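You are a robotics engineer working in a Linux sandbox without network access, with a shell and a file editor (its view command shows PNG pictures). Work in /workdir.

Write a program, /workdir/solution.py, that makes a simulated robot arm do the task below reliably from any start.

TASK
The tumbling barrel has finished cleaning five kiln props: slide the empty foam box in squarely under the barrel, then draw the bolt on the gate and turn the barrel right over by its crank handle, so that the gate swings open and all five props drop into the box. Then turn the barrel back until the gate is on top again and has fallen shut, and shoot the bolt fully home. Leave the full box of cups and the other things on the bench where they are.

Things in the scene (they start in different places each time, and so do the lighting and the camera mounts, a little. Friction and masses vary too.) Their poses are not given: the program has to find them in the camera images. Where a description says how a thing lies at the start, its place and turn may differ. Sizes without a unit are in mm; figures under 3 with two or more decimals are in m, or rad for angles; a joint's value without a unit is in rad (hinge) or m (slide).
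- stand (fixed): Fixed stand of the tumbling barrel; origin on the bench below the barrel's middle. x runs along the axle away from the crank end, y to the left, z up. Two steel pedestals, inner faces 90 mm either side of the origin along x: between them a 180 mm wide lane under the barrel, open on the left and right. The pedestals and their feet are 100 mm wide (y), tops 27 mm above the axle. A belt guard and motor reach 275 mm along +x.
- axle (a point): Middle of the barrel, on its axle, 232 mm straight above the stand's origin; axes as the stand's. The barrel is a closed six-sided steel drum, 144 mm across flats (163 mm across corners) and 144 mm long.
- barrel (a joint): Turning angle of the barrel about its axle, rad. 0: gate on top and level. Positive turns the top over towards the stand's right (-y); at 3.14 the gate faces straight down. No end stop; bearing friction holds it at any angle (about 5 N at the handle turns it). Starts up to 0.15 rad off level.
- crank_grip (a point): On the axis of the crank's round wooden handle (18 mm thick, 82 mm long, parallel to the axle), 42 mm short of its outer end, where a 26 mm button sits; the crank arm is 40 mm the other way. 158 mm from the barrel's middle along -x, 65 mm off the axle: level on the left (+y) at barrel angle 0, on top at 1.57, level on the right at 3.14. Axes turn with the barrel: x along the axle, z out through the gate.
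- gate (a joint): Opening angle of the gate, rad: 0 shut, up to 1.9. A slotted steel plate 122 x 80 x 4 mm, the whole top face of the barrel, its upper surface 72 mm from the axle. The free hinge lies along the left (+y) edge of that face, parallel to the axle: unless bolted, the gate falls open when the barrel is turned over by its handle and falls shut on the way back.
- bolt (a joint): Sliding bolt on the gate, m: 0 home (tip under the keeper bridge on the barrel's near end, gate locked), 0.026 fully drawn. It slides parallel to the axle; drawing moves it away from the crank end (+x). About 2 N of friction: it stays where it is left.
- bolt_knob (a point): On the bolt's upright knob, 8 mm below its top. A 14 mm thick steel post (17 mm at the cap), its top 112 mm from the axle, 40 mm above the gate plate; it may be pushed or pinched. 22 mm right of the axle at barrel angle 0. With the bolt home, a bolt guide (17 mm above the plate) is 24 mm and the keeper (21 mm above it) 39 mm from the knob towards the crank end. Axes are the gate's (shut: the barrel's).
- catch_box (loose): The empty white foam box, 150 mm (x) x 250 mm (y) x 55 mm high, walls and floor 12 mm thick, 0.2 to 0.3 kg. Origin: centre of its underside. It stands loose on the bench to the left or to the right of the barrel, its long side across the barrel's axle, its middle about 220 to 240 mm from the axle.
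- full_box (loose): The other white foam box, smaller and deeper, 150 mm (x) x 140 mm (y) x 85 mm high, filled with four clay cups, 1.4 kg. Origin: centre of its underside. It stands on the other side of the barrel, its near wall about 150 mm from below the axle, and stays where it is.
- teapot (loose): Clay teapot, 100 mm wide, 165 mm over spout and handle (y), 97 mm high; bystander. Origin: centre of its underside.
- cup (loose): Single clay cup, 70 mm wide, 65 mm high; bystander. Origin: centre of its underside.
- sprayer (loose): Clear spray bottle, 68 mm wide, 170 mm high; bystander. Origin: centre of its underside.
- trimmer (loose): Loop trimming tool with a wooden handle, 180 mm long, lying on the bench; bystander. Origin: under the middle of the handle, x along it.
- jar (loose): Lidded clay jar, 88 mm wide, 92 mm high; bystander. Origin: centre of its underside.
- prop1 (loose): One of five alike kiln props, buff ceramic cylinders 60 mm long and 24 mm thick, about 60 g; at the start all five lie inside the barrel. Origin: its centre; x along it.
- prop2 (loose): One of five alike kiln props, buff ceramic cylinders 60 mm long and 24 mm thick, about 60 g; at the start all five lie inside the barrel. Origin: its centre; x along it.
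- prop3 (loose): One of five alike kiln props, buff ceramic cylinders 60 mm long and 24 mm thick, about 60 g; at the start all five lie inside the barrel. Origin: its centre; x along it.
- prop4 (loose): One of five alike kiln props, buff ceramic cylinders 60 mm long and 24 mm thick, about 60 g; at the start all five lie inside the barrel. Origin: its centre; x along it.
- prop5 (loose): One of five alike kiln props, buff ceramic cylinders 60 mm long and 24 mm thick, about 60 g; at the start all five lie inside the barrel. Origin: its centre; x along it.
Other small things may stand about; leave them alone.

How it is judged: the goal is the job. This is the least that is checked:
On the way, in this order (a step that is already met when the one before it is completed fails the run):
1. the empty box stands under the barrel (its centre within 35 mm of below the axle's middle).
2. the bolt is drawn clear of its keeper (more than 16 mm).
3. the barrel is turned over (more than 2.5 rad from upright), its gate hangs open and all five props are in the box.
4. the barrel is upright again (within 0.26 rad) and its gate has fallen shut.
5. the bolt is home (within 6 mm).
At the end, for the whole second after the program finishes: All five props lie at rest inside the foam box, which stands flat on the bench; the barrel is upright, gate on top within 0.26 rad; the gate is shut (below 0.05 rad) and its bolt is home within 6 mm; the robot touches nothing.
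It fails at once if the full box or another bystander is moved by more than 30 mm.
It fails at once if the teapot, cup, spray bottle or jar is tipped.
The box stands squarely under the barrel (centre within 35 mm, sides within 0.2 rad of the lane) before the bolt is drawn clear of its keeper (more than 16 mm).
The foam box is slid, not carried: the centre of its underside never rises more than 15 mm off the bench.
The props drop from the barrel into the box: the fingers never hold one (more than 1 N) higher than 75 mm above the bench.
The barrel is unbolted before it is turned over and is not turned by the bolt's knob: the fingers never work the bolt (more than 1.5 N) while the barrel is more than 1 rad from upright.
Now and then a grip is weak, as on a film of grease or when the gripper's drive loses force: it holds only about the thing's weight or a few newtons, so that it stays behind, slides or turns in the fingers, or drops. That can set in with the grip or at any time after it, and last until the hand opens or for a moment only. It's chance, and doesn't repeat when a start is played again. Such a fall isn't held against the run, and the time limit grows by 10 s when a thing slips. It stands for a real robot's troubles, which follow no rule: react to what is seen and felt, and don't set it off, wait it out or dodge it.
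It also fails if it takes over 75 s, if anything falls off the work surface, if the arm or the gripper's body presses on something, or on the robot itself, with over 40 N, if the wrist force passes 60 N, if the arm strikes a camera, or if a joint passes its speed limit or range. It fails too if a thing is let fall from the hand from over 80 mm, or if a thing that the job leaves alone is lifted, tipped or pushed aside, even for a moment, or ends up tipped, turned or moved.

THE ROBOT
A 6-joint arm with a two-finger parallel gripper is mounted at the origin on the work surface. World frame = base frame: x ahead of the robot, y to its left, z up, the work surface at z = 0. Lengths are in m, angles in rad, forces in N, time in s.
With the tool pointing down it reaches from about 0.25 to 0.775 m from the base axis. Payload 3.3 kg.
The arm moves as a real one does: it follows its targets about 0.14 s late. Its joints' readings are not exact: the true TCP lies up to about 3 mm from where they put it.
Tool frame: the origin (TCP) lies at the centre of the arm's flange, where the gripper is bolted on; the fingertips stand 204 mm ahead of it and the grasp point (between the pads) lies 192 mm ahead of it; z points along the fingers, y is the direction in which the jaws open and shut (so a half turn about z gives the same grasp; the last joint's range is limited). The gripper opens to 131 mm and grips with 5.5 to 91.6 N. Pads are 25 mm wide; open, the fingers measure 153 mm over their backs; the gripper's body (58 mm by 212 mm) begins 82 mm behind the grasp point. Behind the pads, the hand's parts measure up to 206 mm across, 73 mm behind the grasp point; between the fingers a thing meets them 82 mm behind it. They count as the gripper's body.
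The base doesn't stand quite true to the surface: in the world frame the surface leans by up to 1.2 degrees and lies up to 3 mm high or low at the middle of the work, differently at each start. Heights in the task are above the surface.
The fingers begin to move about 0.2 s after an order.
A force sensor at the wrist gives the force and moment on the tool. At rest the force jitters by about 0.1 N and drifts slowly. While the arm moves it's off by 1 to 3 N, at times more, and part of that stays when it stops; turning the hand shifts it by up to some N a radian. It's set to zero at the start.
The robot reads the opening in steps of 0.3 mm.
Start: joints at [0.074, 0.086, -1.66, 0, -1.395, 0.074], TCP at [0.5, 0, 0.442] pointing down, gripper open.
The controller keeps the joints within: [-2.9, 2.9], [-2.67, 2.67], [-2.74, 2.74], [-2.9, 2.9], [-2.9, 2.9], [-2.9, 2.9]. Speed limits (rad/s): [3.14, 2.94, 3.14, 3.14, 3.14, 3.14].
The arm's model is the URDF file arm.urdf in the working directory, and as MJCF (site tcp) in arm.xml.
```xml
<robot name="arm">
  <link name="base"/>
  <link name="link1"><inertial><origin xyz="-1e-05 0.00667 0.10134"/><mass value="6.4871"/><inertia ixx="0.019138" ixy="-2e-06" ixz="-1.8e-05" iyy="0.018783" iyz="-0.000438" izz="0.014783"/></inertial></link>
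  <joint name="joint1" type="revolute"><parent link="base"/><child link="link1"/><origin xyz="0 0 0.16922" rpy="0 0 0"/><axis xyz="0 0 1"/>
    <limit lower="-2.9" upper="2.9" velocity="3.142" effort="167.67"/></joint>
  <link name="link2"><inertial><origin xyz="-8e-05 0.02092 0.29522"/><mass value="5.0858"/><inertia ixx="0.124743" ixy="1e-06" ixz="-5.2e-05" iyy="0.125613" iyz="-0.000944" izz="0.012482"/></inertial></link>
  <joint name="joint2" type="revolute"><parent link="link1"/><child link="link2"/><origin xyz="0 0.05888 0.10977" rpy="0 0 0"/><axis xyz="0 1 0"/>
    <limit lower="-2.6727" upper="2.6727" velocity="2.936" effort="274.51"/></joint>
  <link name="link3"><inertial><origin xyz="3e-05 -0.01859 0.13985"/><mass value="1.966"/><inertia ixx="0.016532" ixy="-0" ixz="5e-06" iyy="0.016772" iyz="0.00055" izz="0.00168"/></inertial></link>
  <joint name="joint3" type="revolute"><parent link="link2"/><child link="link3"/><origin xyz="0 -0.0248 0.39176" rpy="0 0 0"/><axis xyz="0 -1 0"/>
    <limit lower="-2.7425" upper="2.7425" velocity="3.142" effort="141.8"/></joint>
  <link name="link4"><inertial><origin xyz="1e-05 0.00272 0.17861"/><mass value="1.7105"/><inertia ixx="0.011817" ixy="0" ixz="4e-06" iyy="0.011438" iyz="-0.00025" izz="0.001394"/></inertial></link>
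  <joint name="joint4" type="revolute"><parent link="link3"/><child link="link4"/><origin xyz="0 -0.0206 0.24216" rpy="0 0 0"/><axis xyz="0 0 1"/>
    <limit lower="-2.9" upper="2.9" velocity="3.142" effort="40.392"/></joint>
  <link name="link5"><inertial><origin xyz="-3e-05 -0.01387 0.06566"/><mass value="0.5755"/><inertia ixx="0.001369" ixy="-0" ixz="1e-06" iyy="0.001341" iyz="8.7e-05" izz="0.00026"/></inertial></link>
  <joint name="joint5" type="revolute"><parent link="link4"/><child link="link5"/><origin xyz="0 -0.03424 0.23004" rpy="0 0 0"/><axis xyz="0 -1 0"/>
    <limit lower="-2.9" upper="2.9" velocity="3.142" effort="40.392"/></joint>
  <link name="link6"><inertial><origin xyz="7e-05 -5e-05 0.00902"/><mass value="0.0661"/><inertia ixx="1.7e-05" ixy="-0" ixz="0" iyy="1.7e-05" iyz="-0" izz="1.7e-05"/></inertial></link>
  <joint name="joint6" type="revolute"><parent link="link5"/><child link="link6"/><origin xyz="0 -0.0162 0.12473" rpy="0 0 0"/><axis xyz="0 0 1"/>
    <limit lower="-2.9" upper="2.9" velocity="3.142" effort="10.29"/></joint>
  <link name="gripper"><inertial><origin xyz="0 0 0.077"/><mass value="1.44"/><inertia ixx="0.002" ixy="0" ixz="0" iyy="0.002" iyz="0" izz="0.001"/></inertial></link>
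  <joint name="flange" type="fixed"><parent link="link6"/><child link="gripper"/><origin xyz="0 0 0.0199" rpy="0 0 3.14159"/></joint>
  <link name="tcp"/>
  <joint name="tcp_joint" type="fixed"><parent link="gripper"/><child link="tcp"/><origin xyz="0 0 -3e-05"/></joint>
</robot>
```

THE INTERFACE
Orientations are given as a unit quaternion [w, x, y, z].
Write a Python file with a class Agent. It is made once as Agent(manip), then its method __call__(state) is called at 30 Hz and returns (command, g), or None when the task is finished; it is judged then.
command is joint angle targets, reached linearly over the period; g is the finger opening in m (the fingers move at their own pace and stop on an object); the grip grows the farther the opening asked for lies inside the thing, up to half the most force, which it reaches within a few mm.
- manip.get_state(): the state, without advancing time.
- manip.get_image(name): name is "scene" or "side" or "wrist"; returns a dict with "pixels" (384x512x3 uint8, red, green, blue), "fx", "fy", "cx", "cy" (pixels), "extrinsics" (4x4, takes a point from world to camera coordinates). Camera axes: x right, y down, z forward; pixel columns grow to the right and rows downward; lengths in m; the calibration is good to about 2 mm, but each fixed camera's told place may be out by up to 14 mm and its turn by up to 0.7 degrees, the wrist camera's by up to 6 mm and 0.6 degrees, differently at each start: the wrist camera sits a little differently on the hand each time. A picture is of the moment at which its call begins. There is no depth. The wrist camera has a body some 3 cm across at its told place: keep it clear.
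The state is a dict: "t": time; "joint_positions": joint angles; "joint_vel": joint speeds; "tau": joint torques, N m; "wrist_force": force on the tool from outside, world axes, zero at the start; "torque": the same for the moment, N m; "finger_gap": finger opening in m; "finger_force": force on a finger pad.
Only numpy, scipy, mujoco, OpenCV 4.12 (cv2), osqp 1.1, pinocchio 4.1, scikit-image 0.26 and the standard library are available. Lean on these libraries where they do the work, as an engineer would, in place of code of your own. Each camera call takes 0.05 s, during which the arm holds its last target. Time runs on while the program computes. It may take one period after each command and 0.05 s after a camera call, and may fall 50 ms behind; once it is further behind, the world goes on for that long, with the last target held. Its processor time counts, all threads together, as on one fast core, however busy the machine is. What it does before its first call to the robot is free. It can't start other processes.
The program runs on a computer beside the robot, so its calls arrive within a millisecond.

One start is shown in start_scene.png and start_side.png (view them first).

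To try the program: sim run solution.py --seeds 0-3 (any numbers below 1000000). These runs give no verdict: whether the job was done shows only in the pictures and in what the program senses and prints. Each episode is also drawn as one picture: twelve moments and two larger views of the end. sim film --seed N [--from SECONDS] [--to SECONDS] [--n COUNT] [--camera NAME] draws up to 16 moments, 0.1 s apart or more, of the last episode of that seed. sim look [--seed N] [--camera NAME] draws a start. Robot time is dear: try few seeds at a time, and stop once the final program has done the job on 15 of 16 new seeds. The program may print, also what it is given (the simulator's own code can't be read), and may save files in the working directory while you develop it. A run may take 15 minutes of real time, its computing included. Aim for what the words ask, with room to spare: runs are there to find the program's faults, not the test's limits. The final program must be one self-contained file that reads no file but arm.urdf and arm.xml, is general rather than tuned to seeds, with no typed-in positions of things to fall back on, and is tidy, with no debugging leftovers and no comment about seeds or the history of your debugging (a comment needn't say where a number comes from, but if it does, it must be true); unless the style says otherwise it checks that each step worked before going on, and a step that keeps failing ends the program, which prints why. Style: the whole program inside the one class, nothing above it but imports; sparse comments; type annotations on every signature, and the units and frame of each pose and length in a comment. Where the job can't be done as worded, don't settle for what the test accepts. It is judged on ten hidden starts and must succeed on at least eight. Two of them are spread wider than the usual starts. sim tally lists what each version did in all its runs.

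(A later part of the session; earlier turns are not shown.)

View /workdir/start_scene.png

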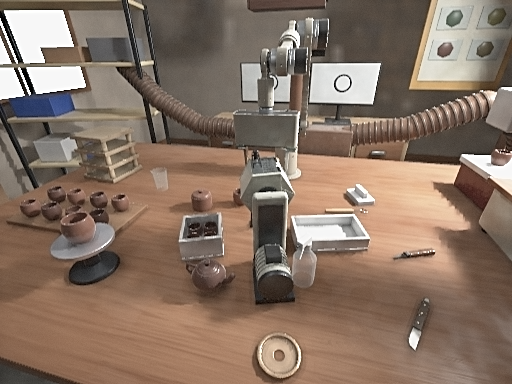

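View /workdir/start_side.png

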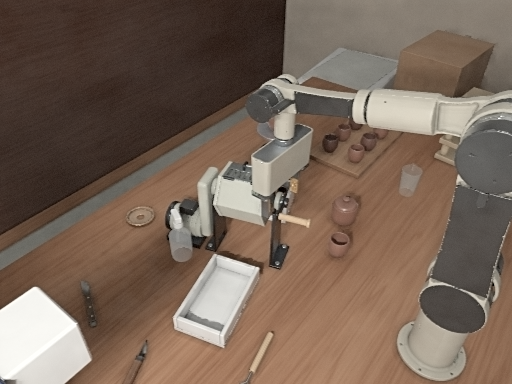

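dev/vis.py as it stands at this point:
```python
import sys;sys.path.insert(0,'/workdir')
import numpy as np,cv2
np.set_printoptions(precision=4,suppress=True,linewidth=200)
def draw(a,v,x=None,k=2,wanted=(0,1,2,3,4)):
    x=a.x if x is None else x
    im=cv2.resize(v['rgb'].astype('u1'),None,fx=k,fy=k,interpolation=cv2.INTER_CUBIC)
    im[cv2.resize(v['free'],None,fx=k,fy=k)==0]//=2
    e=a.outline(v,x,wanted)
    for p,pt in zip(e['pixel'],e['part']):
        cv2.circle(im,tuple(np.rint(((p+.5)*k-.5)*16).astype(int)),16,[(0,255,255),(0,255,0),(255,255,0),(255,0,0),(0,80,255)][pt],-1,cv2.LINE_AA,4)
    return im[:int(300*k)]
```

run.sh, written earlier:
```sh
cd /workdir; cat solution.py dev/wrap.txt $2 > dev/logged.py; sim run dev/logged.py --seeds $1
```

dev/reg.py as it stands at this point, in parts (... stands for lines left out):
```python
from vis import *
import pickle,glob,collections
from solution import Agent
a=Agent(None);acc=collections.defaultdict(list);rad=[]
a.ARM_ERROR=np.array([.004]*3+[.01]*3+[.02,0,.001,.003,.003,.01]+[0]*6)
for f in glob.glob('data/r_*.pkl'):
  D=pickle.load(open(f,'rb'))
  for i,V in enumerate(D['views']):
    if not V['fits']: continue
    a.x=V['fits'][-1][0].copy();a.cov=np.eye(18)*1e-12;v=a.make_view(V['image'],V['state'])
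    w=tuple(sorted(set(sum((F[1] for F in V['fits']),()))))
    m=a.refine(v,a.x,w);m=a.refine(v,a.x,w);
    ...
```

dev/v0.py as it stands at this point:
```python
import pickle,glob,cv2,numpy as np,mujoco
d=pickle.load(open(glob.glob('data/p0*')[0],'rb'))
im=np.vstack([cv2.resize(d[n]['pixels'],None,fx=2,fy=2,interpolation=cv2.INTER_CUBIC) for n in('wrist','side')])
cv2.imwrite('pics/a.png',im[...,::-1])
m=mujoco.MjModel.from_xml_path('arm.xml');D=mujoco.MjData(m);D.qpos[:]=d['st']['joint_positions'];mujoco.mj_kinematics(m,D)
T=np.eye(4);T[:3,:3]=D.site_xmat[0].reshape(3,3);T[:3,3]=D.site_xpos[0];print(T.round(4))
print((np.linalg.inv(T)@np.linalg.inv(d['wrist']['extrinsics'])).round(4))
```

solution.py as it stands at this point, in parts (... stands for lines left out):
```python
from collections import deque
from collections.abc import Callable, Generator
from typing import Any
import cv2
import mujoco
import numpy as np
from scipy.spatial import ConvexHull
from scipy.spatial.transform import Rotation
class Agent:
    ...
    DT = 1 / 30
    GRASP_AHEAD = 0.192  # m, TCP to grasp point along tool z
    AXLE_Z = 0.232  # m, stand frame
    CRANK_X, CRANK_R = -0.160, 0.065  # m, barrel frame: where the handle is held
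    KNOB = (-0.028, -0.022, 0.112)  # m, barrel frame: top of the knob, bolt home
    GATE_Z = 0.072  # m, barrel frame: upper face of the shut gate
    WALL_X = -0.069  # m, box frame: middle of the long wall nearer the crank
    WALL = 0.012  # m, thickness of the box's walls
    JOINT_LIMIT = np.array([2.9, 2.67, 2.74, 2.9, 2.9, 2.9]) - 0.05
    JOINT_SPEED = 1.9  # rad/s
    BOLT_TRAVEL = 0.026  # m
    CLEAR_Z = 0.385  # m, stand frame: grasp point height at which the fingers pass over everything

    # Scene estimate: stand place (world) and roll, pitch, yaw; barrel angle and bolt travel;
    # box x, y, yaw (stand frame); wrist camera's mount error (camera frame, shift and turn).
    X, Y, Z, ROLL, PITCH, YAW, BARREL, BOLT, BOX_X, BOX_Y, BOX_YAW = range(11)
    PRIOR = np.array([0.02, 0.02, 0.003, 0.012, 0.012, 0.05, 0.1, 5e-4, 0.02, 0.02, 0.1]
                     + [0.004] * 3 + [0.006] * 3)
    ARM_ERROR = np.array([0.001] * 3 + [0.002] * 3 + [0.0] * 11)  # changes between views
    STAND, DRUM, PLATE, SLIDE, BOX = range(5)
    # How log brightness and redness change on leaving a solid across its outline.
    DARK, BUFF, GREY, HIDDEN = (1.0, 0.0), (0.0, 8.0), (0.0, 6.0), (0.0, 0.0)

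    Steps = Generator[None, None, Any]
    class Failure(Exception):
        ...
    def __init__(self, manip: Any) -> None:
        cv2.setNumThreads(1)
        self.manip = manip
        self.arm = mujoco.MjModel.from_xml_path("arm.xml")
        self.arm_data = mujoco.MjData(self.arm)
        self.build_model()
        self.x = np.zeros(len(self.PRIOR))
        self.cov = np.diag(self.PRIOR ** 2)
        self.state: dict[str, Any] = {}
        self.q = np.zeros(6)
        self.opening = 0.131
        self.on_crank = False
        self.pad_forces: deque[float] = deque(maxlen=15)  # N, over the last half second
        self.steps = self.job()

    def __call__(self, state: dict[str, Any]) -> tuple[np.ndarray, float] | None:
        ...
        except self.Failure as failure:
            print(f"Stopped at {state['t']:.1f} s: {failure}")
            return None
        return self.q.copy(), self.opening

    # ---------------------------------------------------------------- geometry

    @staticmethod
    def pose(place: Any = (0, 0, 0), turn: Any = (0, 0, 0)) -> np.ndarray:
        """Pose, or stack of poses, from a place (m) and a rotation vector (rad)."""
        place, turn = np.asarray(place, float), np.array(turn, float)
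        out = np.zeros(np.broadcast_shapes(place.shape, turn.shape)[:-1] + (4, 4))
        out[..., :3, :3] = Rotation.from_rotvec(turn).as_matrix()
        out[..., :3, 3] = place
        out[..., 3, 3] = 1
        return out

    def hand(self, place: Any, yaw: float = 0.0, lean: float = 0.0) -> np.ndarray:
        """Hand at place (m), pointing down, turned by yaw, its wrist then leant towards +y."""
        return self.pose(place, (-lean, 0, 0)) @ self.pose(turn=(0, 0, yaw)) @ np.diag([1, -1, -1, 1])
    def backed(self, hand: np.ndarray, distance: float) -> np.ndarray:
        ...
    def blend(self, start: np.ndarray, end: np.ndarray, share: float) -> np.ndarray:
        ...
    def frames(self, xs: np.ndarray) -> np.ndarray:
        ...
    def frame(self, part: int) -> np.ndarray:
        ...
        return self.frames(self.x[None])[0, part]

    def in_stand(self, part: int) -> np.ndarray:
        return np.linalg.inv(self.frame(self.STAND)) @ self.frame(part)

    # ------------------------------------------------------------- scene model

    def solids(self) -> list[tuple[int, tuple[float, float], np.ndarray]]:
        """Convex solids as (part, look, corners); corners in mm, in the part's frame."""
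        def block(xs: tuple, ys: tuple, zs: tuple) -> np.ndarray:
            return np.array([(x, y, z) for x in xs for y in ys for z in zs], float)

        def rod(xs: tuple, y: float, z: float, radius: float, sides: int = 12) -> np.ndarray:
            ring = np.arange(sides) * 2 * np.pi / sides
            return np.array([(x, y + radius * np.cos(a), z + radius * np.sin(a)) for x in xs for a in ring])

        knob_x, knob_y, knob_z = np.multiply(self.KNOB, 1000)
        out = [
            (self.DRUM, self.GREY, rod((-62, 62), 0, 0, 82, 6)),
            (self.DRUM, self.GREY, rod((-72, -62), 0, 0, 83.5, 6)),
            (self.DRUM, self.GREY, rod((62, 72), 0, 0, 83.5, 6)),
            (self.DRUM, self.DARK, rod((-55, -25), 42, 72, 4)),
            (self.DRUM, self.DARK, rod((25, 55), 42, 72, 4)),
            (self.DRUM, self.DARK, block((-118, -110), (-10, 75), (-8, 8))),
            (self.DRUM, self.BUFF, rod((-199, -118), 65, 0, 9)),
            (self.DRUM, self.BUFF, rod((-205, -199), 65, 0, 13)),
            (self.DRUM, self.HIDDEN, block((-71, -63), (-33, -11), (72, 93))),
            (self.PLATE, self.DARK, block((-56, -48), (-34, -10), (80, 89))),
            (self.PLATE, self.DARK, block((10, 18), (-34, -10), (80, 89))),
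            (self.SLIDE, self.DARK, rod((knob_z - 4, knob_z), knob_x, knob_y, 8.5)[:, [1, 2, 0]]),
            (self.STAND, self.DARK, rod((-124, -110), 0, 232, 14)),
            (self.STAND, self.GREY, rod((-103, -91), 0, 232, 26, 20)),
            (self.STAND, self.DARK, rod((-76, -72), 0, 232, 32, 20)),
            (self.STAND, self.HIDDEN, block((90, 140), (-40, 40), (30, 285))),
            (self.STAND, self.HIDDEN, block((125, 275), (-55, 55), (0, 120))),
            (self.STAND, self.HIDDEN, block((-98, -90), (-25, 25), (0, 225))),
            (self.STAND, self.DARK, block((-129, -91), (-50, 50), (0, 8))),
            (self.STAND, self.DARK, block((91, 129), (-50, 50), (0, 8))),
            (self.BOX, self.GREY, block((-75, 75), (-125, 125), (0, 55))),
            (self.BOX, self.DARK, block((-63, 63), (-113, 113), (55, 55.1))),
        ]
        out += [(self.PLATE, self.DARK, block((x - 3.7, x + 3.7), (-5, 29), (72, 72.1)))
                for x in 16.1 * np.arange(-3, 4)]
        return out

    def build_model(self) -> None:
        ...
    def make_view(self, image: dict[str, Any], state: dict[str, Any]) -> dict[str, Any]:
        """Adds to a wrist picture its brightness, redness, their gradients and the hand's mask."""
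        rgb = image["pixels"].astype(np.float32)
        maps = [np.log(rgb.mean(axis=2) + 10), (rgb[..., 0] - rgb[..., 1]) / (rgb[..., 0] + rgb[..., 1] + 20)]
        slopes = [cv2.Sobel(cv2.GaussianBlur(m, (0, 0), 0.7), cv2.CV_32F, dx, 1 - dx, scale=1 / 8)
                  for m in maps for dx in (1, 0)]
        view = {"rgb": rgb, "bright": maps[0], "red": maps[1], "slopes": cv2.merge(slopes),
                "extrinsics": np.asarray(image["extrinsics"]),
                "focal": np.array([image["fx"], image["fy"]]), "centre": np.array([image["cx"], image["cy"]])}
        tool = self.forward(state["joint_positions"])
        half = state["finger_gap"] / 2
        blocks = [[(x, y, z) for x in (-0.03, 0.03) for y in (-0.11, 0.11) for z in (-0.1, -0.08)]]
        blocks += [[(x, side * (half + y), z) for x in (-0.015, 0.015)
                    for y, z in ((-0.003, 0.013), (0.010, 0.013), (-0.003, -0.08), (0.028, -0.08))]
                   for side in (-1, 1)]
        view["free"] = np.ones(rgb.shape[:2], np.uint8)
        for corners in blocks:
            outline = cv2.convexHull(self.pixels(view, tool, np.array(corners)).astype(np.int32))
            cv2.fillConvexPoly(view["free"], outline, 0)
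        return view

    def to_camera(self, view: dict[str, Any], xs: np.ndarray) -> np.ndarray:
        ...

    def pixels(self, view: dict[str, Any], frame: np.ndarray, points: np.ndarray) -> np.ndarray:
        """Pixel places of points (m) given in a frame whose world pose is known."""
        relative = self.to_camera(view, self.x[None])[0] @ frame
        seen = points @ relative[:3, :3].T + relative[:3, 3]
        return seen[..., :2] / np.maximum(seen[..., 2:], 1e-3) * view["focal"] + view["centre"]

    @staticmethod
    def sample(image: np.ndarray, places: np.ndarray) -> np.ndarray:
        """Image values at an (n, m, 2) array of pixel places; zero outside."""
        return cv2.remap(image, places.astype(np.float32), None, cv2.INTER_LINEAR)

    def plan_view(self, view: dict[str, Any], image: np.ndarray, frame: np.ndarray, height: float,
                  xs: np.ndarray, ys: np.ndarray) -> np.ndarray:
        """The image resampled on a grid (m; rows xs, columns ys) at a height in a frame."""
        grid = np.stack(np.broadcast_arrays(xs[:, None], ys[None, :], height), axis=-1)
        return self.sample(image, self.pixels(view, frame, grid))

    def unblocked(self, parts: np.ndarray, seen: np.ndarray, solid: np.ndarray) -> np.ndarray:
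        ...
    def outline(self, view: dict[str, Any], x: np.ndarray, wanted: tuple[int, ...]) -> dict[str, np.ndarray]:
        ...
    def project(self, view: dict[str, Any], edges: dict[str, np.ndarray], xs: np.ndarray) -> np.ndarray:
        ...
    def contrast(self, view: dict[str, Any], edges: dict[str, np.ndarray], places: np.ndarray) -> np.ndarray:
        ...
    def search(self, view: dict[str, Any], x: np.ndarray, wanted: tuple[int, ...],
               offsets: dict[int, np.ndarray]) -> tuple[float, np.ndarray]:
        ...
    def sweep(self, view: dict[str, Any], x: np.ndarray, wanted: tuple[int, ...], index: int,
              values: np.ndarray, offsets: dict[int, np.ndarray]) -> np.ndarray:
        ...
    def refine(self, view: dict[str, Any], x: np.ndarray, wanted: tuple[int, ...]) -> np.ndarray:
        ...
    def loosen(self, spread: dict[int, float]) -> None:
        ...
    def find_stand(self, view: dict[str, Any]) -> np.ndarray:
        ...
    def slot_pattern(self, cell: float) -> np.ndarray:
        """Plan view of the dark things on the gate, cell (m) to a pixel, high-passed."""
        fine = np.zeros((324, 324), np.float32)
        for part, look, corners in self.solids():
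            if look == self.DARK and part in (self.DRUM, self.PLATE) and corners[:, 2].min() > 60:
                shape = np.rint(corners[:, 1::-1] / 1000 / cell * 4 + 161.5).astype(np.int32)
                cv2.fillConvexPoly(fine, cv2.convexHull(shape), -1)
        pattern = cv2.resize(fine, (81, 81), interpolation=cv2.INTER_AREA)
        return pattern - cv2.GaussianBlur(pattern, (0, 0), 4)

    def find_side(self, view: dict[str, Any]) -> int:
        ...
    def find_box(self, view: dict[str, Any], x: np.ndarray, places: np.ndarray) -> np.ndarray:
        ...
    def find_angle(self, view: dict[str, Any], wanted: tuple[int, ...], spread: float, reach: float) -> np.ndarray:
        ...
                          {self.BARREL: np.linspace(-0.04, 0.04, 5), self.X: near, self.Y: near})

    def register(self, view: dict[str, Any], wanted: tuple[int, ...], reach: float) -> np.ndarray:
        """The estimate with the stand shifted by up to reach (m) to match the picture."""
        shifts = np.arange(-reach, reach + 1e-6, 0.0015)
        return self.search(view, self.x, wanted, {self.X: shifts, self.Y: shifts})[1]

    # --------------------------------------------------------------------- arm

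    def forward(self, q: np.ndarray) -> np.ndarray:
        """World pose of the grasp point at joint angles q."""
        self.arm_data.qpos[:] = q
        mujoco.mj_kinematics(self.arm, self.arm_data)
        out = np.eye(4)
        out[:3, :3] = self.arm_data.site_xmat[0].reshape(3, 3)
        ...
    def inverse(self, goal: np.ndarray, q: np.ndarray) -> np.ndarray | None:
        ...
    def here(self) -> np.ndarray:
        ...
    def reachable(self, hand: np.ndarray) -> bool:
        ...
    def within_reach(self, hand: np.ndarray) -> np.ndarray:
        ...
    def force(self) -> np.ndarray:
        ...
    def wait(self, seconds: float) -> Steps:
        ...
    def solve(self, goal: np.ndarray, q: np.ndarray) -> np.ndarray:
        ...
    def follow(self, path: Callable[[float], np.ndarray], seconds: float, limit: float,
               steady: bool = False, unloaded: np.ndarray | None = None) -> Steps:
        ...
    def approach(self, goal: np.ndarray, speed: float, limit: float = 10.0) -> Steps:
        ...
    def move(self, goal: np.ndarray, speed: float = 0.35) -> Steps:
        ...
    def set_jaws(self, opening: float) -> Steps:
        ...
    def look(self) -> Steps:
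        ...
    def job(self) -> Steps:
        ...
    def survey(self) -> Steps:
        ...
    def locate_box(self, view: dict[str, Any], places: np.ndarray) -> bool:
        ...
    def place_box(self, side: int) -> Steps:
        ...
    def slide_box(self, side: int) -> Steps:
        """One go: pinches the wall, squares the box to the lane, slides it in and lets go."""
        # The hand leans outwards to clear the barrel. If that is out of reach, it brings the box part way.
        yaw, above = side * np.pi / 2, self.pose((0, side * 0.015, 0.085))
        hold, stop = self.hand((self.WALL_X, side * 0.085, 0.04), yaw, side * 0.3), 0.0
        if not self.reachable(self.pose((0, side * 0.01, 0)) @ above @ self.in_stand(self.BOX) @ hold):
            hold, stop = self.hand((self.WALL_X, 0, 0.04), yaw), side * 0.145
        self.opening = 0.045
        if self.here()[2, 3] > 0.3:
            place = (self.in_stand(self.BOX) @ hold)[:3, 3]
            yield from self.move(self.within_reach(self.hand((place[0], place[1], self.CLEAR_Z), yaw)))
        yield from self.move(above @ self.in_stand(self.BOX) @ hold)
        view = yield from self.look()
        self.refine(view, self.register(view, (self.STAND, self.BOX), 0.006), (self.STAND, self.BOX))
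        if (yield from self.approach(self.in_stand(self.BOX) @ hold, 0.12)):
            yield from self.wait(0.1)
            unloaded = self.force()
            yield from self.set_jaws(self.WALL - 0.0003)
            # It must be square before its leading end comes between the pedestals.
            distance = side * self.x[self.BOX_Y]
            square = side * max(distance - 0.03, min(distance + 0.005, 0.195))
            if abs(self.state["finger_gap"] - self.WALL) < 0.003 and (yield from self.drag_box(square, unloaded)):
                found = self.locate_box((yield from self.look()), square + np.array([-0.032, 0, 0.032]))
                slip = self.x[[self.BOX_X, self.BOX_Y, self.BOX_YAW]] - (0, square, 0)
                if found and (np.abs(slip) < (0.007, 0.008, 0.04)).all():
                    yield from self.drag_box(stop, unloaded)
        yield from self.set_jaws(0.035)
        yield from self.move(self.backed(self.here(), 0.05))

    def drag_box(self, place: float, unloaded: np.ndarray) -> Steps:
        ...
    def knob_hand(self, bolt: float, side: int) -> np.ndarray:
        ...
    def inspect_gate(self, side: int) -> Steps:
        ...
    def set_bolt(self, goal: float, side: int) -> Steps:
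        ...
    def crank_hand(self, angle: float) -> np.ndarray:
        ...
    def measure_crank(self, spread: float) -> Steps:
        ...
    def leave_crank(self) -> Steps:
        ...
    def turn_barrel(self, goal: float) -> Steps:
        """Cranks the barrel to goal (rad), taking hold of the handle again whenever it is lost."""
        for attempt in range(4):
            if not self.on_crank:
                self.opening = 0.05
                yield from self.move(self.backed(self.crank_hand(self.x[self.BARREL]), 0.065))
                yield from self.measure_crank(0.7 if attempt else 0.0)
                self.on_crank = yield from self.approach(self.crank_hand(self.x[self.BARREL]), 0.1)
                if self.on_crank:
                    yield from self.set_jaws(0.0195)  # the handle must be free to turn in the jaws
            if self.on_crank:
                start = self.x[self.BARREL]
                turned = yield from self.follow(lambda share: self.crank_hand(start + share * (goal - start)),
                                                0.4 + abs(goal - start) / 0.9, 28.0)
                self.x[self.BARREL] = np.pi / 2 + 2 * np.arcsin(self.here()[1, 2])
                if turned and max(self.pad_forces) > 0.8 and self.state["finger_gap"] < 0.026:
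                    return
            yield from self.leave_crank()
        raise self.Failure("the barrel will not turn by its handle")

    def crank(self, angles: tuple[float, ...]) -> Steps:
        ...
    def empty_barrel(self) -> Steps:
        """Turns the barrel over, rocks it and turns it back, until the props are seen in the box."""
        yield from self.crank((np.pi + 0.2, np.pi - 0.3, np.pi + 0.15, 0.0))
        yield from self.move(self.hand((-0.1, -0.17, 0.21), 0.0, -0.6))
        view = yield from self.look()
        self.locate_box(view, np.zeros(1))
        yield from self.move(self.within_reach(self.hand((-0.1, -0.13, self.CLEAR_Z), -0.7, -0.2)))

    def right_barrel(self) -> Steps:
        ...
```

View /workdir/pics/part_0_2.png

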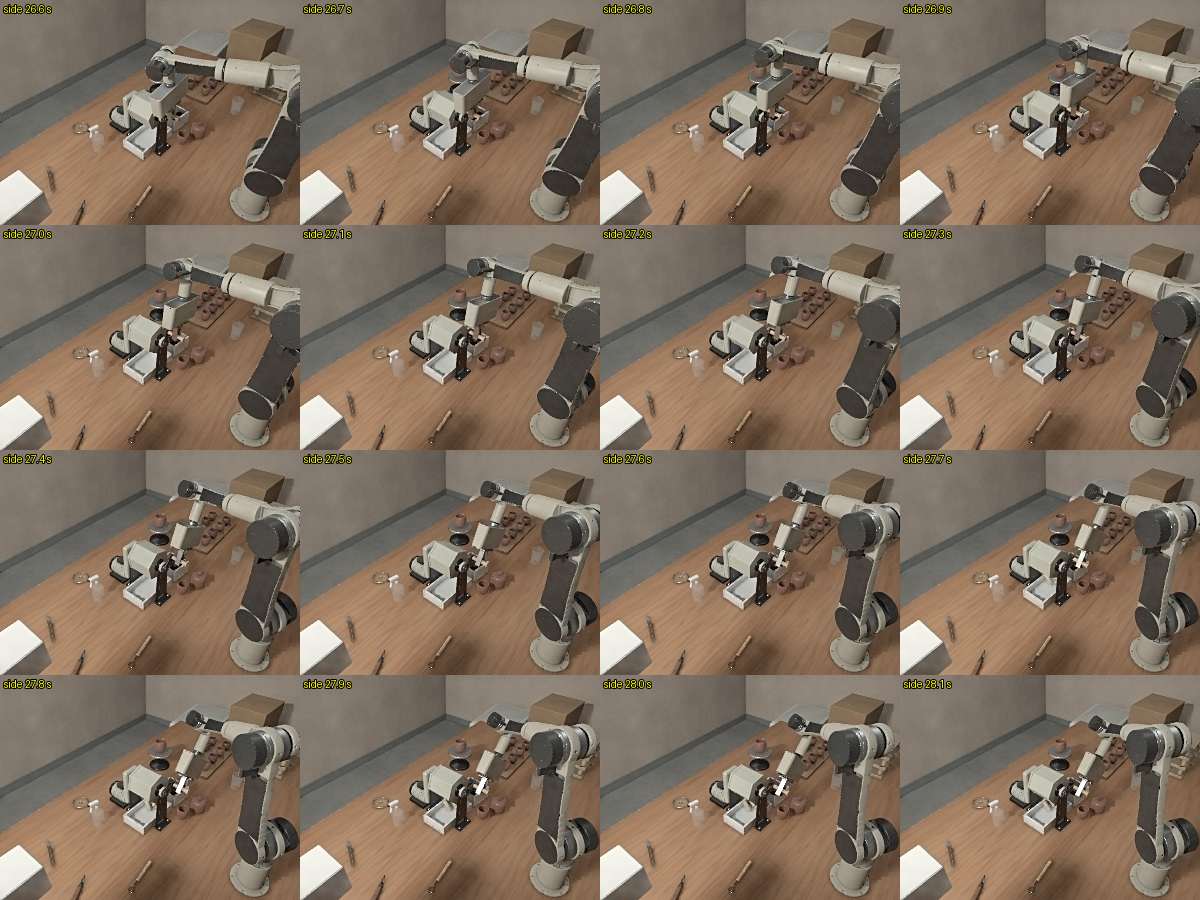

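```bash
cd /workdir; python - <<'E'
s=open('solution.py').read()
def R(a,b):
    global s
    assert a in s,a
    s=s.replace(a,b)
R("max(self.pad_forces) > 0.8","max(self.pad_forces) > 0.3");R("deque(maxlen=15)  # N, over the last half second","deque(maxlen=24)  # N, over the last 0.8 s")
R("[0.004] * 3 + [0.006] * 3","[0.004] * 3 + [0.006, 0.006, 0.01]")
R('''            yield from self.set_jaws(self.WALL - 0.0003)
''','''            yield from self.set_jaws(self.WALL - 0.0003)
            yield from self.move(self.pose((0, 0, 0.0008)) @ self.here())  # the arm sags a little as it sets off
''')
R('''        yield from self.move(self.hand((-0.1, -0.17, 0.21), 0.0, -0.6))
        view = yield from self.look()
        self.locate_box(view, np.zeros(1))
        yield from self.move(self.within_reach(self.hand((-0.1, -0.13, self.CLEAR_Z), -0.7, -0.2)))
''','''        yield from self.count_props()
        yield from self.move(self.within_reach(self.hand((-0.1, -0.13, self.CLEAR_Z), -0.7, -0.2)))

    def count_props(self) -> Steps:
        """Looks into the box from the right, where the props fall, at two slants."""
        views = []
        for hand in (self.hand((-0.1, -0.18, 0.21), 0.0, -0.62), self.hand((-0.1, -0.16, 0.26), 0.0, -0.22)):
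            yield from self.move(hand)
            views.append((yield from self.look()))
            self.locate_box(views[-1], np.zeros(1))
''')
open('solution.py','w').write(s)
E
mv data/r_* old/; bash dev/run.sh 4-9
cat > dev/cv.py <<'E'
import pickle,glob,cv2,numpy as np,os,sys
ims=[]
for f in sorted(glob.glob('data/r_*.pkl'),key=os.path.getmtime)[-int(sys.argv[1]):]:
    D=pickle.load(open(f,'rb'));V=[v for v in D['views'] if v['fits'] and v['fits'][-1][1]==(0,4)][-2:]
    im=np.hstack([cv2.resize(v['image']['pixels'][:190,150:400],None,fx=2,fy=2,interpolation=cv2.INTER_CUBIC) for v in V]);cv2.putText(im,f[7:15],(5,20),0,.7,(255,255,0),2);ims.append(im)
if len(ims)%2: ims.append(ims[0]*0)
cv2.imwrite('pics/a.png',np.vstack([np.hstack(ims[i:i+2]) for i in range(0,len(ims),2)])[...,::-1])
E
python dev/cv.py 6
```

View /workdir/pics/a.png

```text
seed 4: ran (46.58 s, 0.75 s of it while the program computed)
  peaks (forces smoothed over 0.04 s; joint_speed as a share of its limit): {'wrist_N': 11.09, 'joint_speed': 0.58}
  printed:
     19.0 move 0.7s ok=False to [ 0.0027 -0.0195  0.3423] dF 4.3 gap 0.0232 ff 3.4
     43.5 move 0.7s ok=False to [-0.0334 -0.0248  0.3413] dF 4.4 gap 0.0232 ff 3.3
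    Done at 45.2 s.
    tag cb8bfa14 [ 0.6587  0.0466  0.001  -0.0047  0.0063  0.0035  0.0282  0.0004  0.0006 -0.0088  0.0051]
seed 5: ran (47.11 s, 0.78 s of it while the program computed)
  peaks (forces smoothed over 0.04 s; joint_speed as a share of its limit): {'wrist_N': 10.35, 'joint_speed': 0.59}
  printed:
     19.2 move 0.6s ok=False to [ 0.0022 -0.0386  0.3372] dF 4.9 gap 0.0232 ff 3.8
     44.1 move 0.7s ok=False to [-0.0327 -0.0254  0.3413] dF 4.3 gap 0.0232 ff 3.4
    Done at 45.8 s.
    tag 8cc333fc [ 0.6399 -0.0647 -0.001   0.0162 -0.0039 -0.0308  0.0268  0.0004 -0.0002 -0.0052  0.0082]
seed 6: ran (46.5 s, 0.9 s of it while the program computed)
  peaks (forces smoothed over 0.04 s; joint_speed as a share of its limit): {'wrist_N': 12.35, 'joint_speed': 0.58}
  printed:
     18.5 move 0.8s ok=False to [ 0.0035 -0.0235  0.3414] dF 4.8 gap 0.0232 ff 3.8
     43.4 move 0.7s ok=False to [-0.0328 -0.0246  0.3415] dF 4.3 gap 0.0232 ff 3.5
    Done at 45.1 s.
    tag cff5f405 [ 0.5946  0.0687  0.0021  0.0084  0.009   0.2858  0.0199  0.0002  0.0008 -0.0061  0.0016]
seed 7: ran (47.61 s, 0.88 s of it while the program computed)
  peaks (forces smoothed over 0.04 s; joint_speed as a share of its limit): {'wrist_N': 11.82, 'joint_speed': 0.58}
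  printed:
     19.6 move 0.6s ok=False to [ 0.002  -0.0153  0.343 ] dF 4.7 gap 0.0232 ff 3.6
     44.5 move 0.8s ok=False to [-0.0335 -0.0215  0.3423] dF 4.2 gap 0.0232 ff 3.5
    Done at 46.2 s.
    tag fe0c5f92 [ 0.5692  0.0078 -0.0004  0.0151 -0.0075 -0.3302  0.0002  0.0003 -0.0019 -0.0053  0.0027]
seed 8: ran (48.41 s, 0.88 s of it while the program computed)
  peaks (forces smoothed over 0.04 s; joint_speed as a share of its limit): {'wrist_N': 10.17, 'joint_speed': 0.59}
  printed:
     19.4 move 0.7s ok=False to [ 0.0029 -0.0123  0.3434] dF 4.8 gap 0.0232 ff 3.5
     45.3 move 0.7s ok=False to [-0.0329 -0.0231  0.3418] dF 4.5 gap 0.0232 ff 3.6
    Done at 47.0 s.
    tag 45620c62 [ 0.6534  0.0549 -0.0012 -0.0031  0.0011  0.4188  0.0096  0.      0.0013 -0.0066 -0.0057]
seed 9: ran (53.13 s, 0.97 s of it while the program computed)
  peaks (forces smoothed over 0.04 s; joint_speed as a share of its limit): {'wrist_N': 9.39, 'joint_speed': 0.58}
  printed:
     24.9 move 0.6s ok=False to [ 0.002  -0.0347  0.3386] dF 4.8 gap 0.0232 ff 3.6
     50.0 move 0.7s ok=False to [-0.0328 -0.0246  0.3415] dF 5.0 gap 0.0232 ff 3.7
    Done at 51.7 s.
    tag 42748a51 [ 0.6449 -0.0633 -0.0011 -0.0087  0.0084  0.1551  0.025   0.0001  0.0017 -0.0014  0.0002]
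seed 4 drawn, picture: /workdir/pics/film_16_4.png
seed 5 drawn, picture: /workdir/pics/film_16_5.png
seed 6 drawn, picture: /workdir/pics/film_16_6.png
seed 7 drawn, picture: /workdir/pics/film_16_7.png
seed 8 drawn, picture: /workdir/pics/film_16_8.png
seed 9 drawn, picture: /workdir/pics/film_16_9.png
6 run
```

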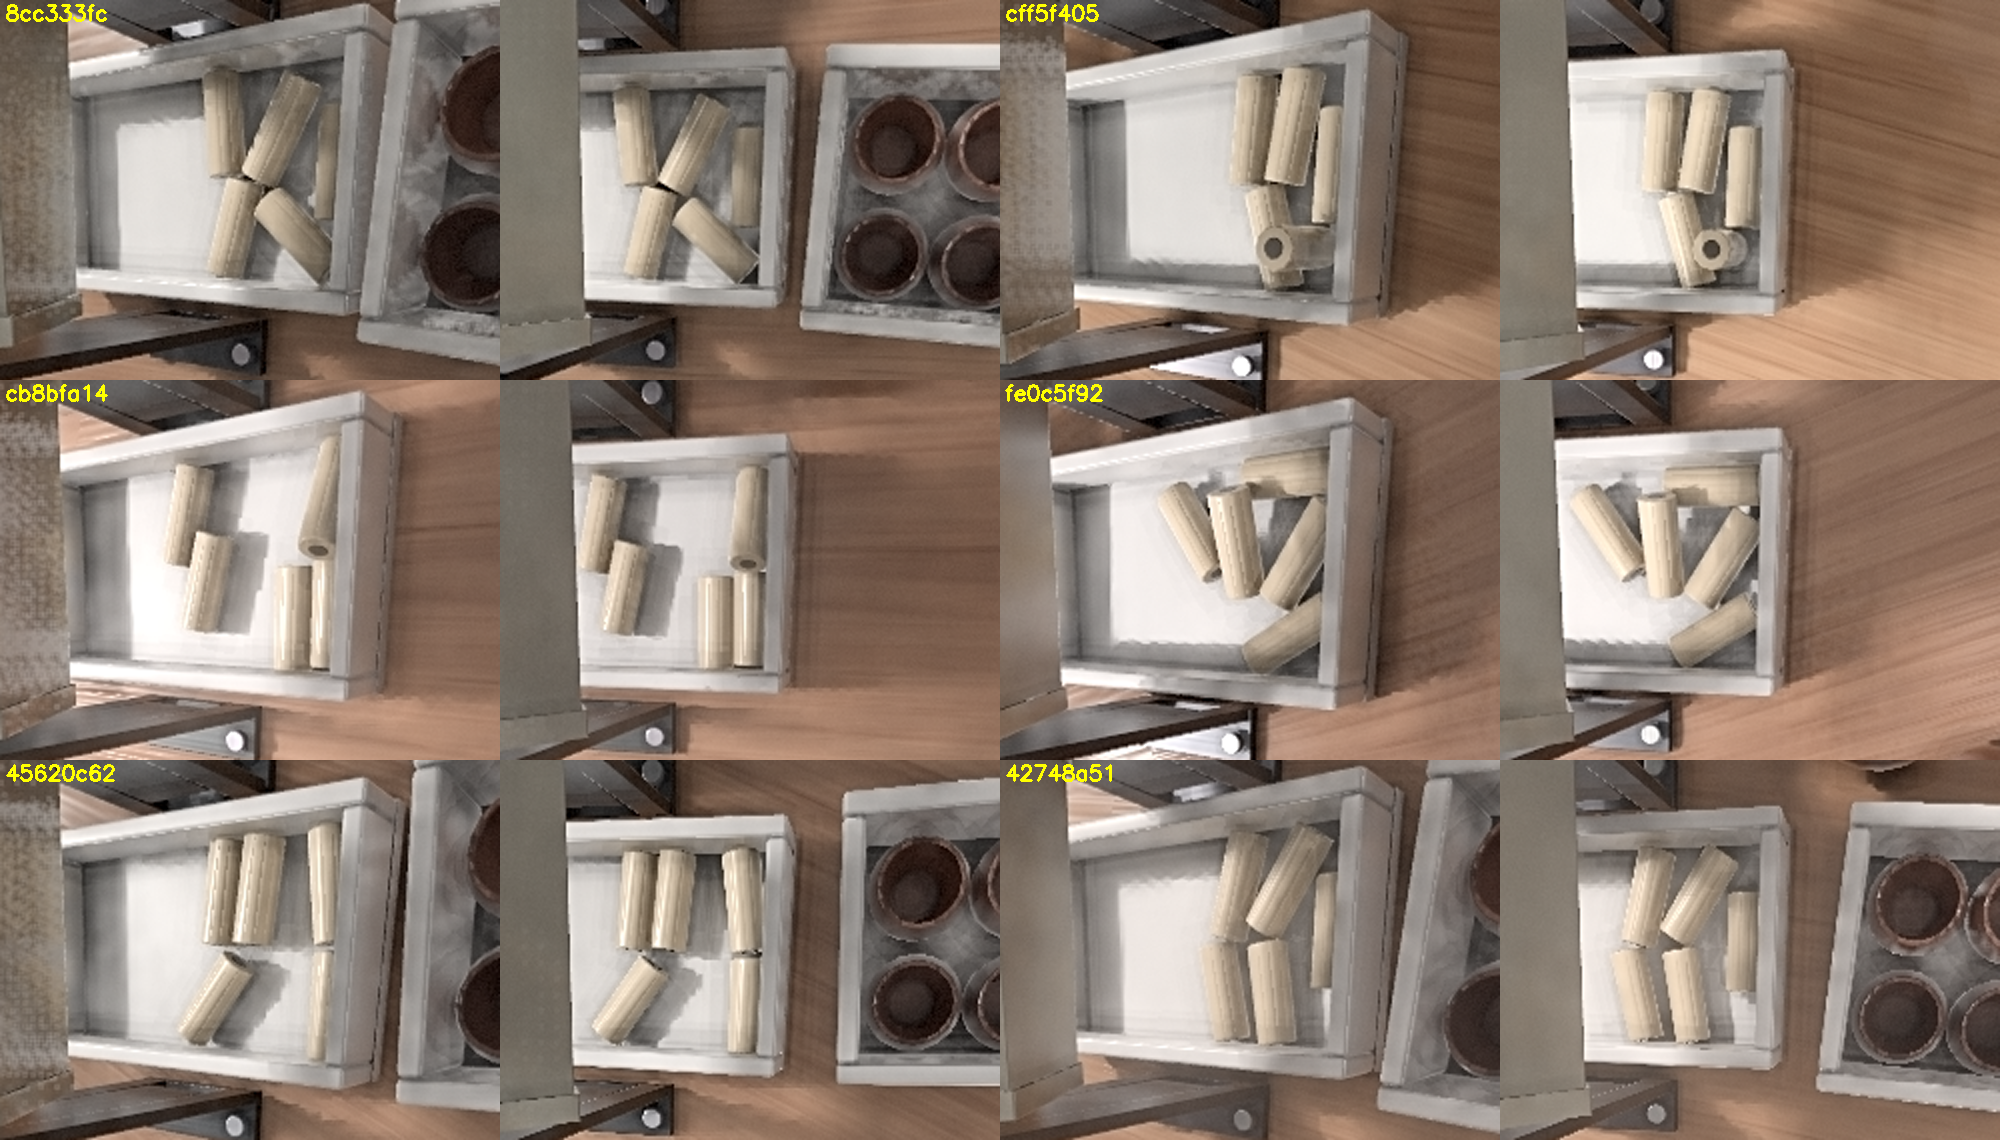

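```bash
cd /workdir; python - <<'E'
s=open('solution.py').read()
def R(a,b):
    global s
    assert a in s,a
    s=s.replace(a,b)
R('''    # --------------------------------------------------------------------- arm
''','''    def prop_map(self, view: dict[str, Any]) -> np.ndarray:
        """Per pixel: 1 on buff seen through the box's opening, -2 on foam, 0 where it cannot tell."""
        opening = np.array([(x, y, 0.055) for x in (-0.061, 0.061) for y in (-0.111, 0.111)])
        shown = np.zeros_like(view["free"])
        self.fill(shown, self.pixels(view, self.frame(self.BOX), opening), 1)
        self.fill(shown, self.pixels(view, self.frame(self.DRUM), self.rod((-75, 75), 0, 0, 86, 6) / 1000), 0)
        green, blue = cv2.split(cv2.GaussianBlur(view["rgb"], (0, 0), 0.8))[1:]
        yellow = (green - blue) / (green + blue + 20)
        buff = yellow > np.percentile(yellow[shown > 0], 25) + 0.04
        return np.where(buff, 1, -2).astype(np.float32) * shown * view["free"]

    def fit_props(self, seen: list[tuple[dict[str, Any], np.ndarray, np.ndarray]]) -> list[float]:
        """Places cylinders one by one on the buff left unexplained in (view, box pose, prop map) triples.

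        Returns the share of each cylinder that it newly explained.
        """
        turns = [((0, 0, yaw), z) for yaw in np.arange(12) * np.pi / 12 for z in (0.024, 0.036)]
        turns.append(((0, np.pi / 2, 0), 0.042))
        poses = np.array([self.pose((0, 0, z), turn) for turn, z in turns])
        grid = np.stack(np.meshgrid(np.arange(-0.052, 0.053, 0.004), np.arange(-0.102, 0.103, 0.004), 0), axis=-1)
        grid = grid.reshape(-1, 3)
        inside = self.rod((-27, -16, -5, 5, 16, 27), 0, 0, 10, 4) / 1000
        points = (inside @ poses[:, :3, :3].transpose(0, 2, 1) + poses[:, None, :3, 3]).reshape(-1, 3)
        places = [self.pixels(view, box, grid[:, None] + points).astype(np.float32) for view, box, _ in seen]
        shell = self.rod((-32, 32), 0, 0, 13.5) / 1000
        gains = []
        while len(gains) < 6:
            values = sum(self.sample(labels, at) for (_, _, labels), at in zip(seen, places)) / len(seen)
            gain = values.reshape(len(grid), len(poses), -1).mean(axis=2)
            place, turn = np.unravel_index(gain.argmax(), gain.shape)
            gains.append(float(gain[place, turn]))
            for view, box, labels in seen:
                covered = np.zeros_like(view["free"])
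                self.fill(covered, self.pixels(view, box @ self.pose(grid[place]) @ poses[turn], shell), 1)
                labels[(covered > 0) & (labels > 0)] = 0
        return gains

    # --------------------------------------------------------------------- arm
''')
# block/rod become helpers
a=s.index("        def block(");b=s.index("        knob_x, knob_y")
s=s[:a]+"        block, rod = self.block, self.rod\n"+s[b:]
R('''    def solids(self)''','''    @staticmethod
    def block(xs: tuple, ys: tuple, zs: tuple) -> np.ndarray:
        """Corners of a cuboid, in the unit of its limits."""
        return np.array([(x, y, z) for x in xs for y in ys for z in zs], float)

    @staticmethod
    def rod(xs: tuple, y: float, z: float, radius: float, sides: int = 12) -> np.ndarray:
        """Corners of a prism along x, in the unit of its arguments."""
        ring = np.arange(sides) * 2 * np.pi / sides
        return np.array([(x, y + radius * np.cos(a), z + radius * np.sin(a)) for x in xs for a in ring])

    def solids(self)''')
R('''            outline = cv2.convexHull(self.pixels(view, tool, np.array(corners)).astype(np.int32))
            cv2.fillConvexPoly(view["free"], outline, 0)
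''','''            self.fill(view["free"], self.pixels(view, tool, np.array(corners)), 0)
''')
R('''    @staticmethod
    def sample(''','''    @staticmethod
    def fill(image: np.ndarray, places: np.ndarray, value: int) -> None:
        """Paints the convex hull of some pixel places."""
        cv2.fillConvexPoly(image, cv2.convexHull(np.rint(places).astype(np.int32)), value)

    @staticmethod
    def sample(''')
R('''                shape = np.rint(corners[:, 1::-1] / 1000 / cell * 4 + 161.5).astype(np.int32)
                cv2.fillConvexPoly(fine, cv2.convexHull(shape), -1)
''','''                self.fill(fine, corners[:, 1::-1] / 1000 / cell * 4 + 161.5, -1)
''')
open('solution.py','w').write(s)
E
cat > dev/t3.py <<'E'
from vis import *
import pickle,glob,time,os
from solution import Agent
a=Agent(None);ims=[]
for f in sorted(glob.glob('data/r_*.pkl'),key=os.path.getmtime):
    D=pickle.load(open(f,'rb'));V=[v for v in D['views'] if v['fits'] and v['fits'][-1][1]==(0,4)][-2:];seen=[];t=time.time()
    for W in V:
        a.x=W['fits'][-1][0];v=a.make_view(W['image'],W['state']);seen.append((v,a.frame(4),a.prop_map(v)))
    L0=[s[2].copy() for s in seen];g=a.fit_props(seen);print(f[7:15],np.round(g,2),round(time.time()-t,2),[W['fits'][-1][2].round(2) for W in V])
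    ims.append(np.hstack([np.dstack([(l>0)*255,(s[2]>0)*255,(l<0)*120])[:190,150:400] for l,s in zip(L0,seen)]).astype('u1'))
while len(ims)%3: ims.append(ims[0]*0)
cv2.imwrite('pics/a.png',np.vstack([np.hstack(ims[i:i+3]) for i in range(0,len(ims),3)])[...,::-1])
E
python dev/t3.py; head -36 data/r_42748a51.txt; grep -h "view[0-6] match" data/r_*.txt | cut -c1-48 | sort -k2,2 -s
```

View /workdir/pics/a.png

```text
8cc333fc [0.73 0.38 0.36 0.31 0.3  0.05] 0.41 [array([0.6 , 0.  , 0.  , 0.  , 0.53]), array([0.7 , 0.  , 0.  , 0.  , 0.81])]
cff5f405 [1.   0.88 0.55 0.5  0.29 0.14] 0.34 [array([0.31, 0.  , 0.  , 0.  , 0.83]), array([0.74, 0.  , 0.  , 0.  , 0.72])]
cb8bfa14 [ 0.6   0.56  0.52  0.07  0.02 -0.01] 0.36 [array([0.63, 0.  , 0.  , 0.  , 0.84]), array([0.75, 0.  , 0.  , 0.  , 0.82])]
fe0c5f92 [0.76 0.76 0.69 0.56 0.09 0.03] 0.35 [array([0.6 , 0.  , 0.  , 0.  , 0.85]), array([0.43, 0.  , 0.  , 0.  , 0.77])]
45620c62 [ 0.82  0.35 -0.04 -0.04 -0.05 -0.08] 0.34 [array([0.71, 0.  , 0.  , 0.  , 0.84]), array([0.8 , 0.  , 0.  , 0.  , 0.96])]
42748a51 [0.05 0.   0.   0.   0.   0.  ] 0.34 [array([0.64, 0.  , 0.  , 0.  , 0.66]), array([0.75, 0.  , 0.  , 0.  , 0.77])]
  0.0 move 0.8s ok=True to [0.4998 0.     0.385 ] dF 4.6 gap 0.1310 ff 0.0
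  0.8 move 0.7s ok=True to [ 0.5498 -0.      0.5   ] dF 5.2 gap 0.1310 ff 0.0
  1.6 view0 match [0.93 0.89 0.96 0.93 0.  ] x [ 0.6471 -0.0655  0.0005 -0.0041  0.0052  0.143   0.1031  0.     -0.     -0.     -0.    ] cam [ 0.0226  0.1579 -0.8231 -1.2108  1.1796  0.5042]
  1.6 move 2.1s ok=True to [-0.1   0.02  0.46] dF 3.2 gap 0.1310 ff 0.0
  3.8 view1 match [0.87 0.68 0.91 0.71 0.  ] x [ 0.6447 -0.0623  0.0003 -0.0027  0.0091  0.1421  0.1031  0.0001 -0.     -0.     -0.    ] cam [ 2.3892  0.1466 -0.7137  2.2796  2.379   0.2521]
  3.8 view1 match [0.85 0.   0.   0.   0.88] x [ 0.6445 -0.0621  0.0003 -0.0027  0.0095  0.1422  0.1029  0.0001  0.0048  0.2376  0.087 ] cam [ 2.4132  0.2172 -0.6965  2.4781  2.3307  0.2173]
  3.8 move 1.5s ok=True to [-0.0713  0.3163  0.385 ] dF 3.8 gap 0.0451 ff 0.0
  5.3 move 1.1s ok=True to [-0.0713  0.3313  0.125 ] dF 5.1 gap 0.0451 ff 0.0
  6.5 view2 match [0.   0.   0.   0.   0.83] x [ 0.6442 -0.0631  0.0003 -0.0093  0.0102  0.1583  0.1061  0.0001  0.005   0.2381  0.0867] cam [ 2.5597 -0.0594  0.3926  4.6202  0.0628 15.7079]
  6.5 move 1.1s ok=True to [-0.0711  0.3168  0.04  ] dF 1.8 gap 0.0451 ff 0.0
  8.3 move 0.4s ok=True to [-0.0711  0.3168  0.0408] dF 0.9 gap 0.0119 ff 11.9
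  8.7 move 1.3s ok=True to [-0.069   0.2931  0.0403] dF 3.9 gap 0.0119 ff 11.0
 10.1 view3 match [0.   0.   0.   0.   0.69] x [ 0.6443 -0.0632  0.0001 -0.0108  0.0099  0.1582  0.1065  0.0001  0.0092  0.2081  0.0174] cam [ 2.5788 -0.1277  0.4842  4.4967  0.0127 15.6383]
 10.6 move 0.5s ok=True to [-0.069   0.3079  0.0887] dF 2.9 gap 0.0350 ff 0.0
 11.1 move 0.5s ok=True to [-0.05    0.3181  0.13  ] dF 5.9 gap 0.0350 ff 0.0
 11.7 view4 match [0.   0.   0.   0.   0.78] x [ 0.6442 -0.0633 -0.0001 -0.0108  0.0105  0.1579  0.1064  0.0001  0.0014  0.2088  0.0135] cam [ 2.531  -0.0998  0.455   4.5252  0.1562 15.3249]
 11.7 move 0.7s ok=True to [-0.0687  0.3079  0.125 ] dF 3.1 gap 0.0448 ff 0.0
 12.5 view5 match [0.   0.   0.   0.   0.86] x [ 0.6446 -0.0629  0.001  -0.0133  0.0094  0.1573  0.107   0.0001  0.0014  0.2091  0.013 ] cam [ 2.5613 -0.3581  0.9234  4.1607  0.1053 15.2802]
 12.5 move 1.1s ok=True to [-0.0687  0.2932  0.04  ] dF 2.5 gap 0.0451 ff 0.0
 14.2 move 0.4s ok=True to [-0.0687  0.2932  0.0408] dF 0.5 gap 0.0119 ff 12.2
 14.6 move 0.9s ok=True to [-0.069   0.28    0.0407] dF 6.1 gap 0.0119 ff 11.0
 15.6 view6 match [0.  0.  0.  0.  0.9] x [ 0.6447 -0.063   0.0007 -0.015   0.0089  0.1573  0.1072  0.0001  0.0019  0.194   0.0143] cam [ 2.5778 -0.3992  0.9457  4.054   0.0477 15.3478]
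 15.6 move 2.8s ok=True to [-0.0697  0.0871  0.039 ] dF 3.0 gap 0.0119 ff 11.3
 18.9 move 0.5s ok=True to [-0.0695  0.1018  0.0868] dF 4.0 gap 0.0350 ff 0.0
 19.4 move 0.5s ok=True to [-0.05  0.11  0.13] dF 6.1 gap 0.0350 ff 0.0
 20.0 view7 match [0.85 0.   0.   0.   0.7 ] x [ 0.6437 -0.0618 -0.     -0.0154  0.0083  0.1593  0.107   0.0001  0.0009  0.0008 -0.0008] cam [ 2.41   -0.2377  0.4372  4.0963  0.4135 14.9489]
 20.0 move 1.6s ok=True to [-0.1    0.16   0.385] dF 3.4 gap 0.0350 ff 0.0
 21.5 move 1.0s ok=True to [-0.0279 -0.0586  0.379 ] dF 3.3 gap 0.0359 ff 0.0
 22.7 view8 angle 0.107 -> 0.127 shift [ 1.5 -3. ]
 22.7 view8 match [0.   0.83 0.94 0.71 0.  ] x [ 0.6452 -0.0644 -0.0008 -0.0131  0.0101  0.1575  0.1159  0.0001  0.0007  0.001  -0.0001] cam [ 2.0767  0.0267 -1.9328  3.9712  0.9707 14.5855]
 22.7 move 1.0s ok=True to [-0.0279 -0.0346  0.3387] dF 1.9 gap 0.0359 ff 0.0
 23.6 move 1.3s ok=True to [-0.001  -0.0346  0.3387] dF 4.3 gap 0.0232 ff 0.9
 24.9 move 0.6s ok=False to [ 0.002  -0.0347  0.3386] dF 4.8 gap 0.0232 ff 3.6
 25.5 move 0.4s ok=True to [-0.001  -0.0347  0.3386] dF 6.7 gap 0.0353 ff 0.0
 25.9 move 0.5s ok=True to [-0.002  -0.0596  0.3787] dF 3.5 gap 0.0359 ff 0.0
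 26.5 view9 angle 0.116 -> 0.116 shift [0. 0.]
  1.6 view0 match [0.93 0.89 0.96 0.93 0.  ] x [
  1.6 view0 match [0.58 0.78 0.96 1.   0.  ] x [
  1.6 view0 match [0.74 0.9  0.95 0.89 0.  ] x [
  1.6 view0 match [0.65 0.76 0.9  1.   0.  ] x [
  1.6 view0 match [0.56 0.77 0.96 1.   0.  ] x [
  1.6 view0 match [0.88 0.84 0.92 0.86 0.  ] x [
  3.8 view1 match [0.87 0.68 0.91 0.71 0.  ] x [
  3.8 view1 match [0.85 0.   0.   0.   0.88] x [
  3.9 view1 match [0.85 0.7  0.91 0.79 0.  ] x [
  3.9 view1 match [0.85 0.   0.   0.   1.  ] x [
  3.6 view1 match [0.86 0.68 0.92 0.82 0.  ] x [
  3.6 view1 match [0.87 0.   0.   0.   0.96] x [
  3.6 view1 match [0.79 0.7  0.86 0.46 0.  ] x [
  3.6 view1 match [0.84 0.   0.   0.   1.  ] x [
  3.3 view1 match [0.81 0.78 0.92 0.82 0.  ] x [
  3.3 view1 match [0.81 0.   0.   0.   1.  ] x [
  3.9 view1 match [0.78 0.77 0.87 0.71 0.  ] x [
  3.9 view1 match [0.79 0.   0.   0.   0.93] x [
  6.5 view2 match [0.   0.   0.   0.   0.83] x [
  6.6 view2 match [0.   0.   0.   0.   0.97] x [
  6.3 view2 match [0.   0.   0.   0.   0.77] x [
  6.2 view2 match [0.   0.   0.   0.   0.74] x [
  5.9 view2 match [0.   0.   0.   0.   0.72] x [
  6.6 view2 match [0.   0.   0.   0.   0.71] x [
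 10.1 view3 match [0.   0.   0.   0.   0.69] x [
 10.0 view3 match [0.   0.   0.   0.   0.79] x [
  9.9 view3 match [0.   0.   0.   0.   0.83] x [
  9.7 view3 match [0.   0.   0.   0.   0.76] x [
  9.2 view3 match [0.   0.   0.   0.   0.78] x [
 10.2 view3 match [0.   0.   0.   0.   0.69] x [
 11.7 view4 match [0.   0.   0.   0.   0.78] x [
 14.5 view4 match [0.91 0.   0.   0.   0.87] x [
 14.3 view4 match [0.91 0.   0.   0.   0.64] x [
 14.1 view4 match [0.95 0.   0.   0.   0.76] x [
 13.6 view4 match [0.7  0.   0.   0.   0.63] x [
 14.7 view4 match [0.66 0.   0.   0.   0.6 ] x [
 12.5 view5 match [0.   0.   0.   0.   0.86] x [
 17.1 view5 match [0.   0.71 0.93 0.61 0.  ] x [
 17.0 view5 match [0.   0.77 0.93 0.89 0.  ] x [
 16.7 view5 match [0.   0.69 0.93 0.71 0.  ] x [
 16.2 view5 match [0.   0.61 0.94 0.68 0.  ] x [
 17.3 view5 match [0.   0.63 0.87 0.64 0.  ] x [
 15.6 view6 match [0.  0.  0.  0.  0.9] x [ 0.64
 21.1 view6 match [0.   0.73 0.93 0.61 0.  ] x [
 20.9 view6 match [0.   0.78 0.94 0.54 0.  ] x [
 20.6 view6 match [0.   0.76 0.91 0.61 0.  ] x [
 20.2 view6 match [0.   0.65 0.88 0.71 0.  ] x [
 21.1 view6 match [0.   0.68 0.87 0.57 0.  ] x [
```

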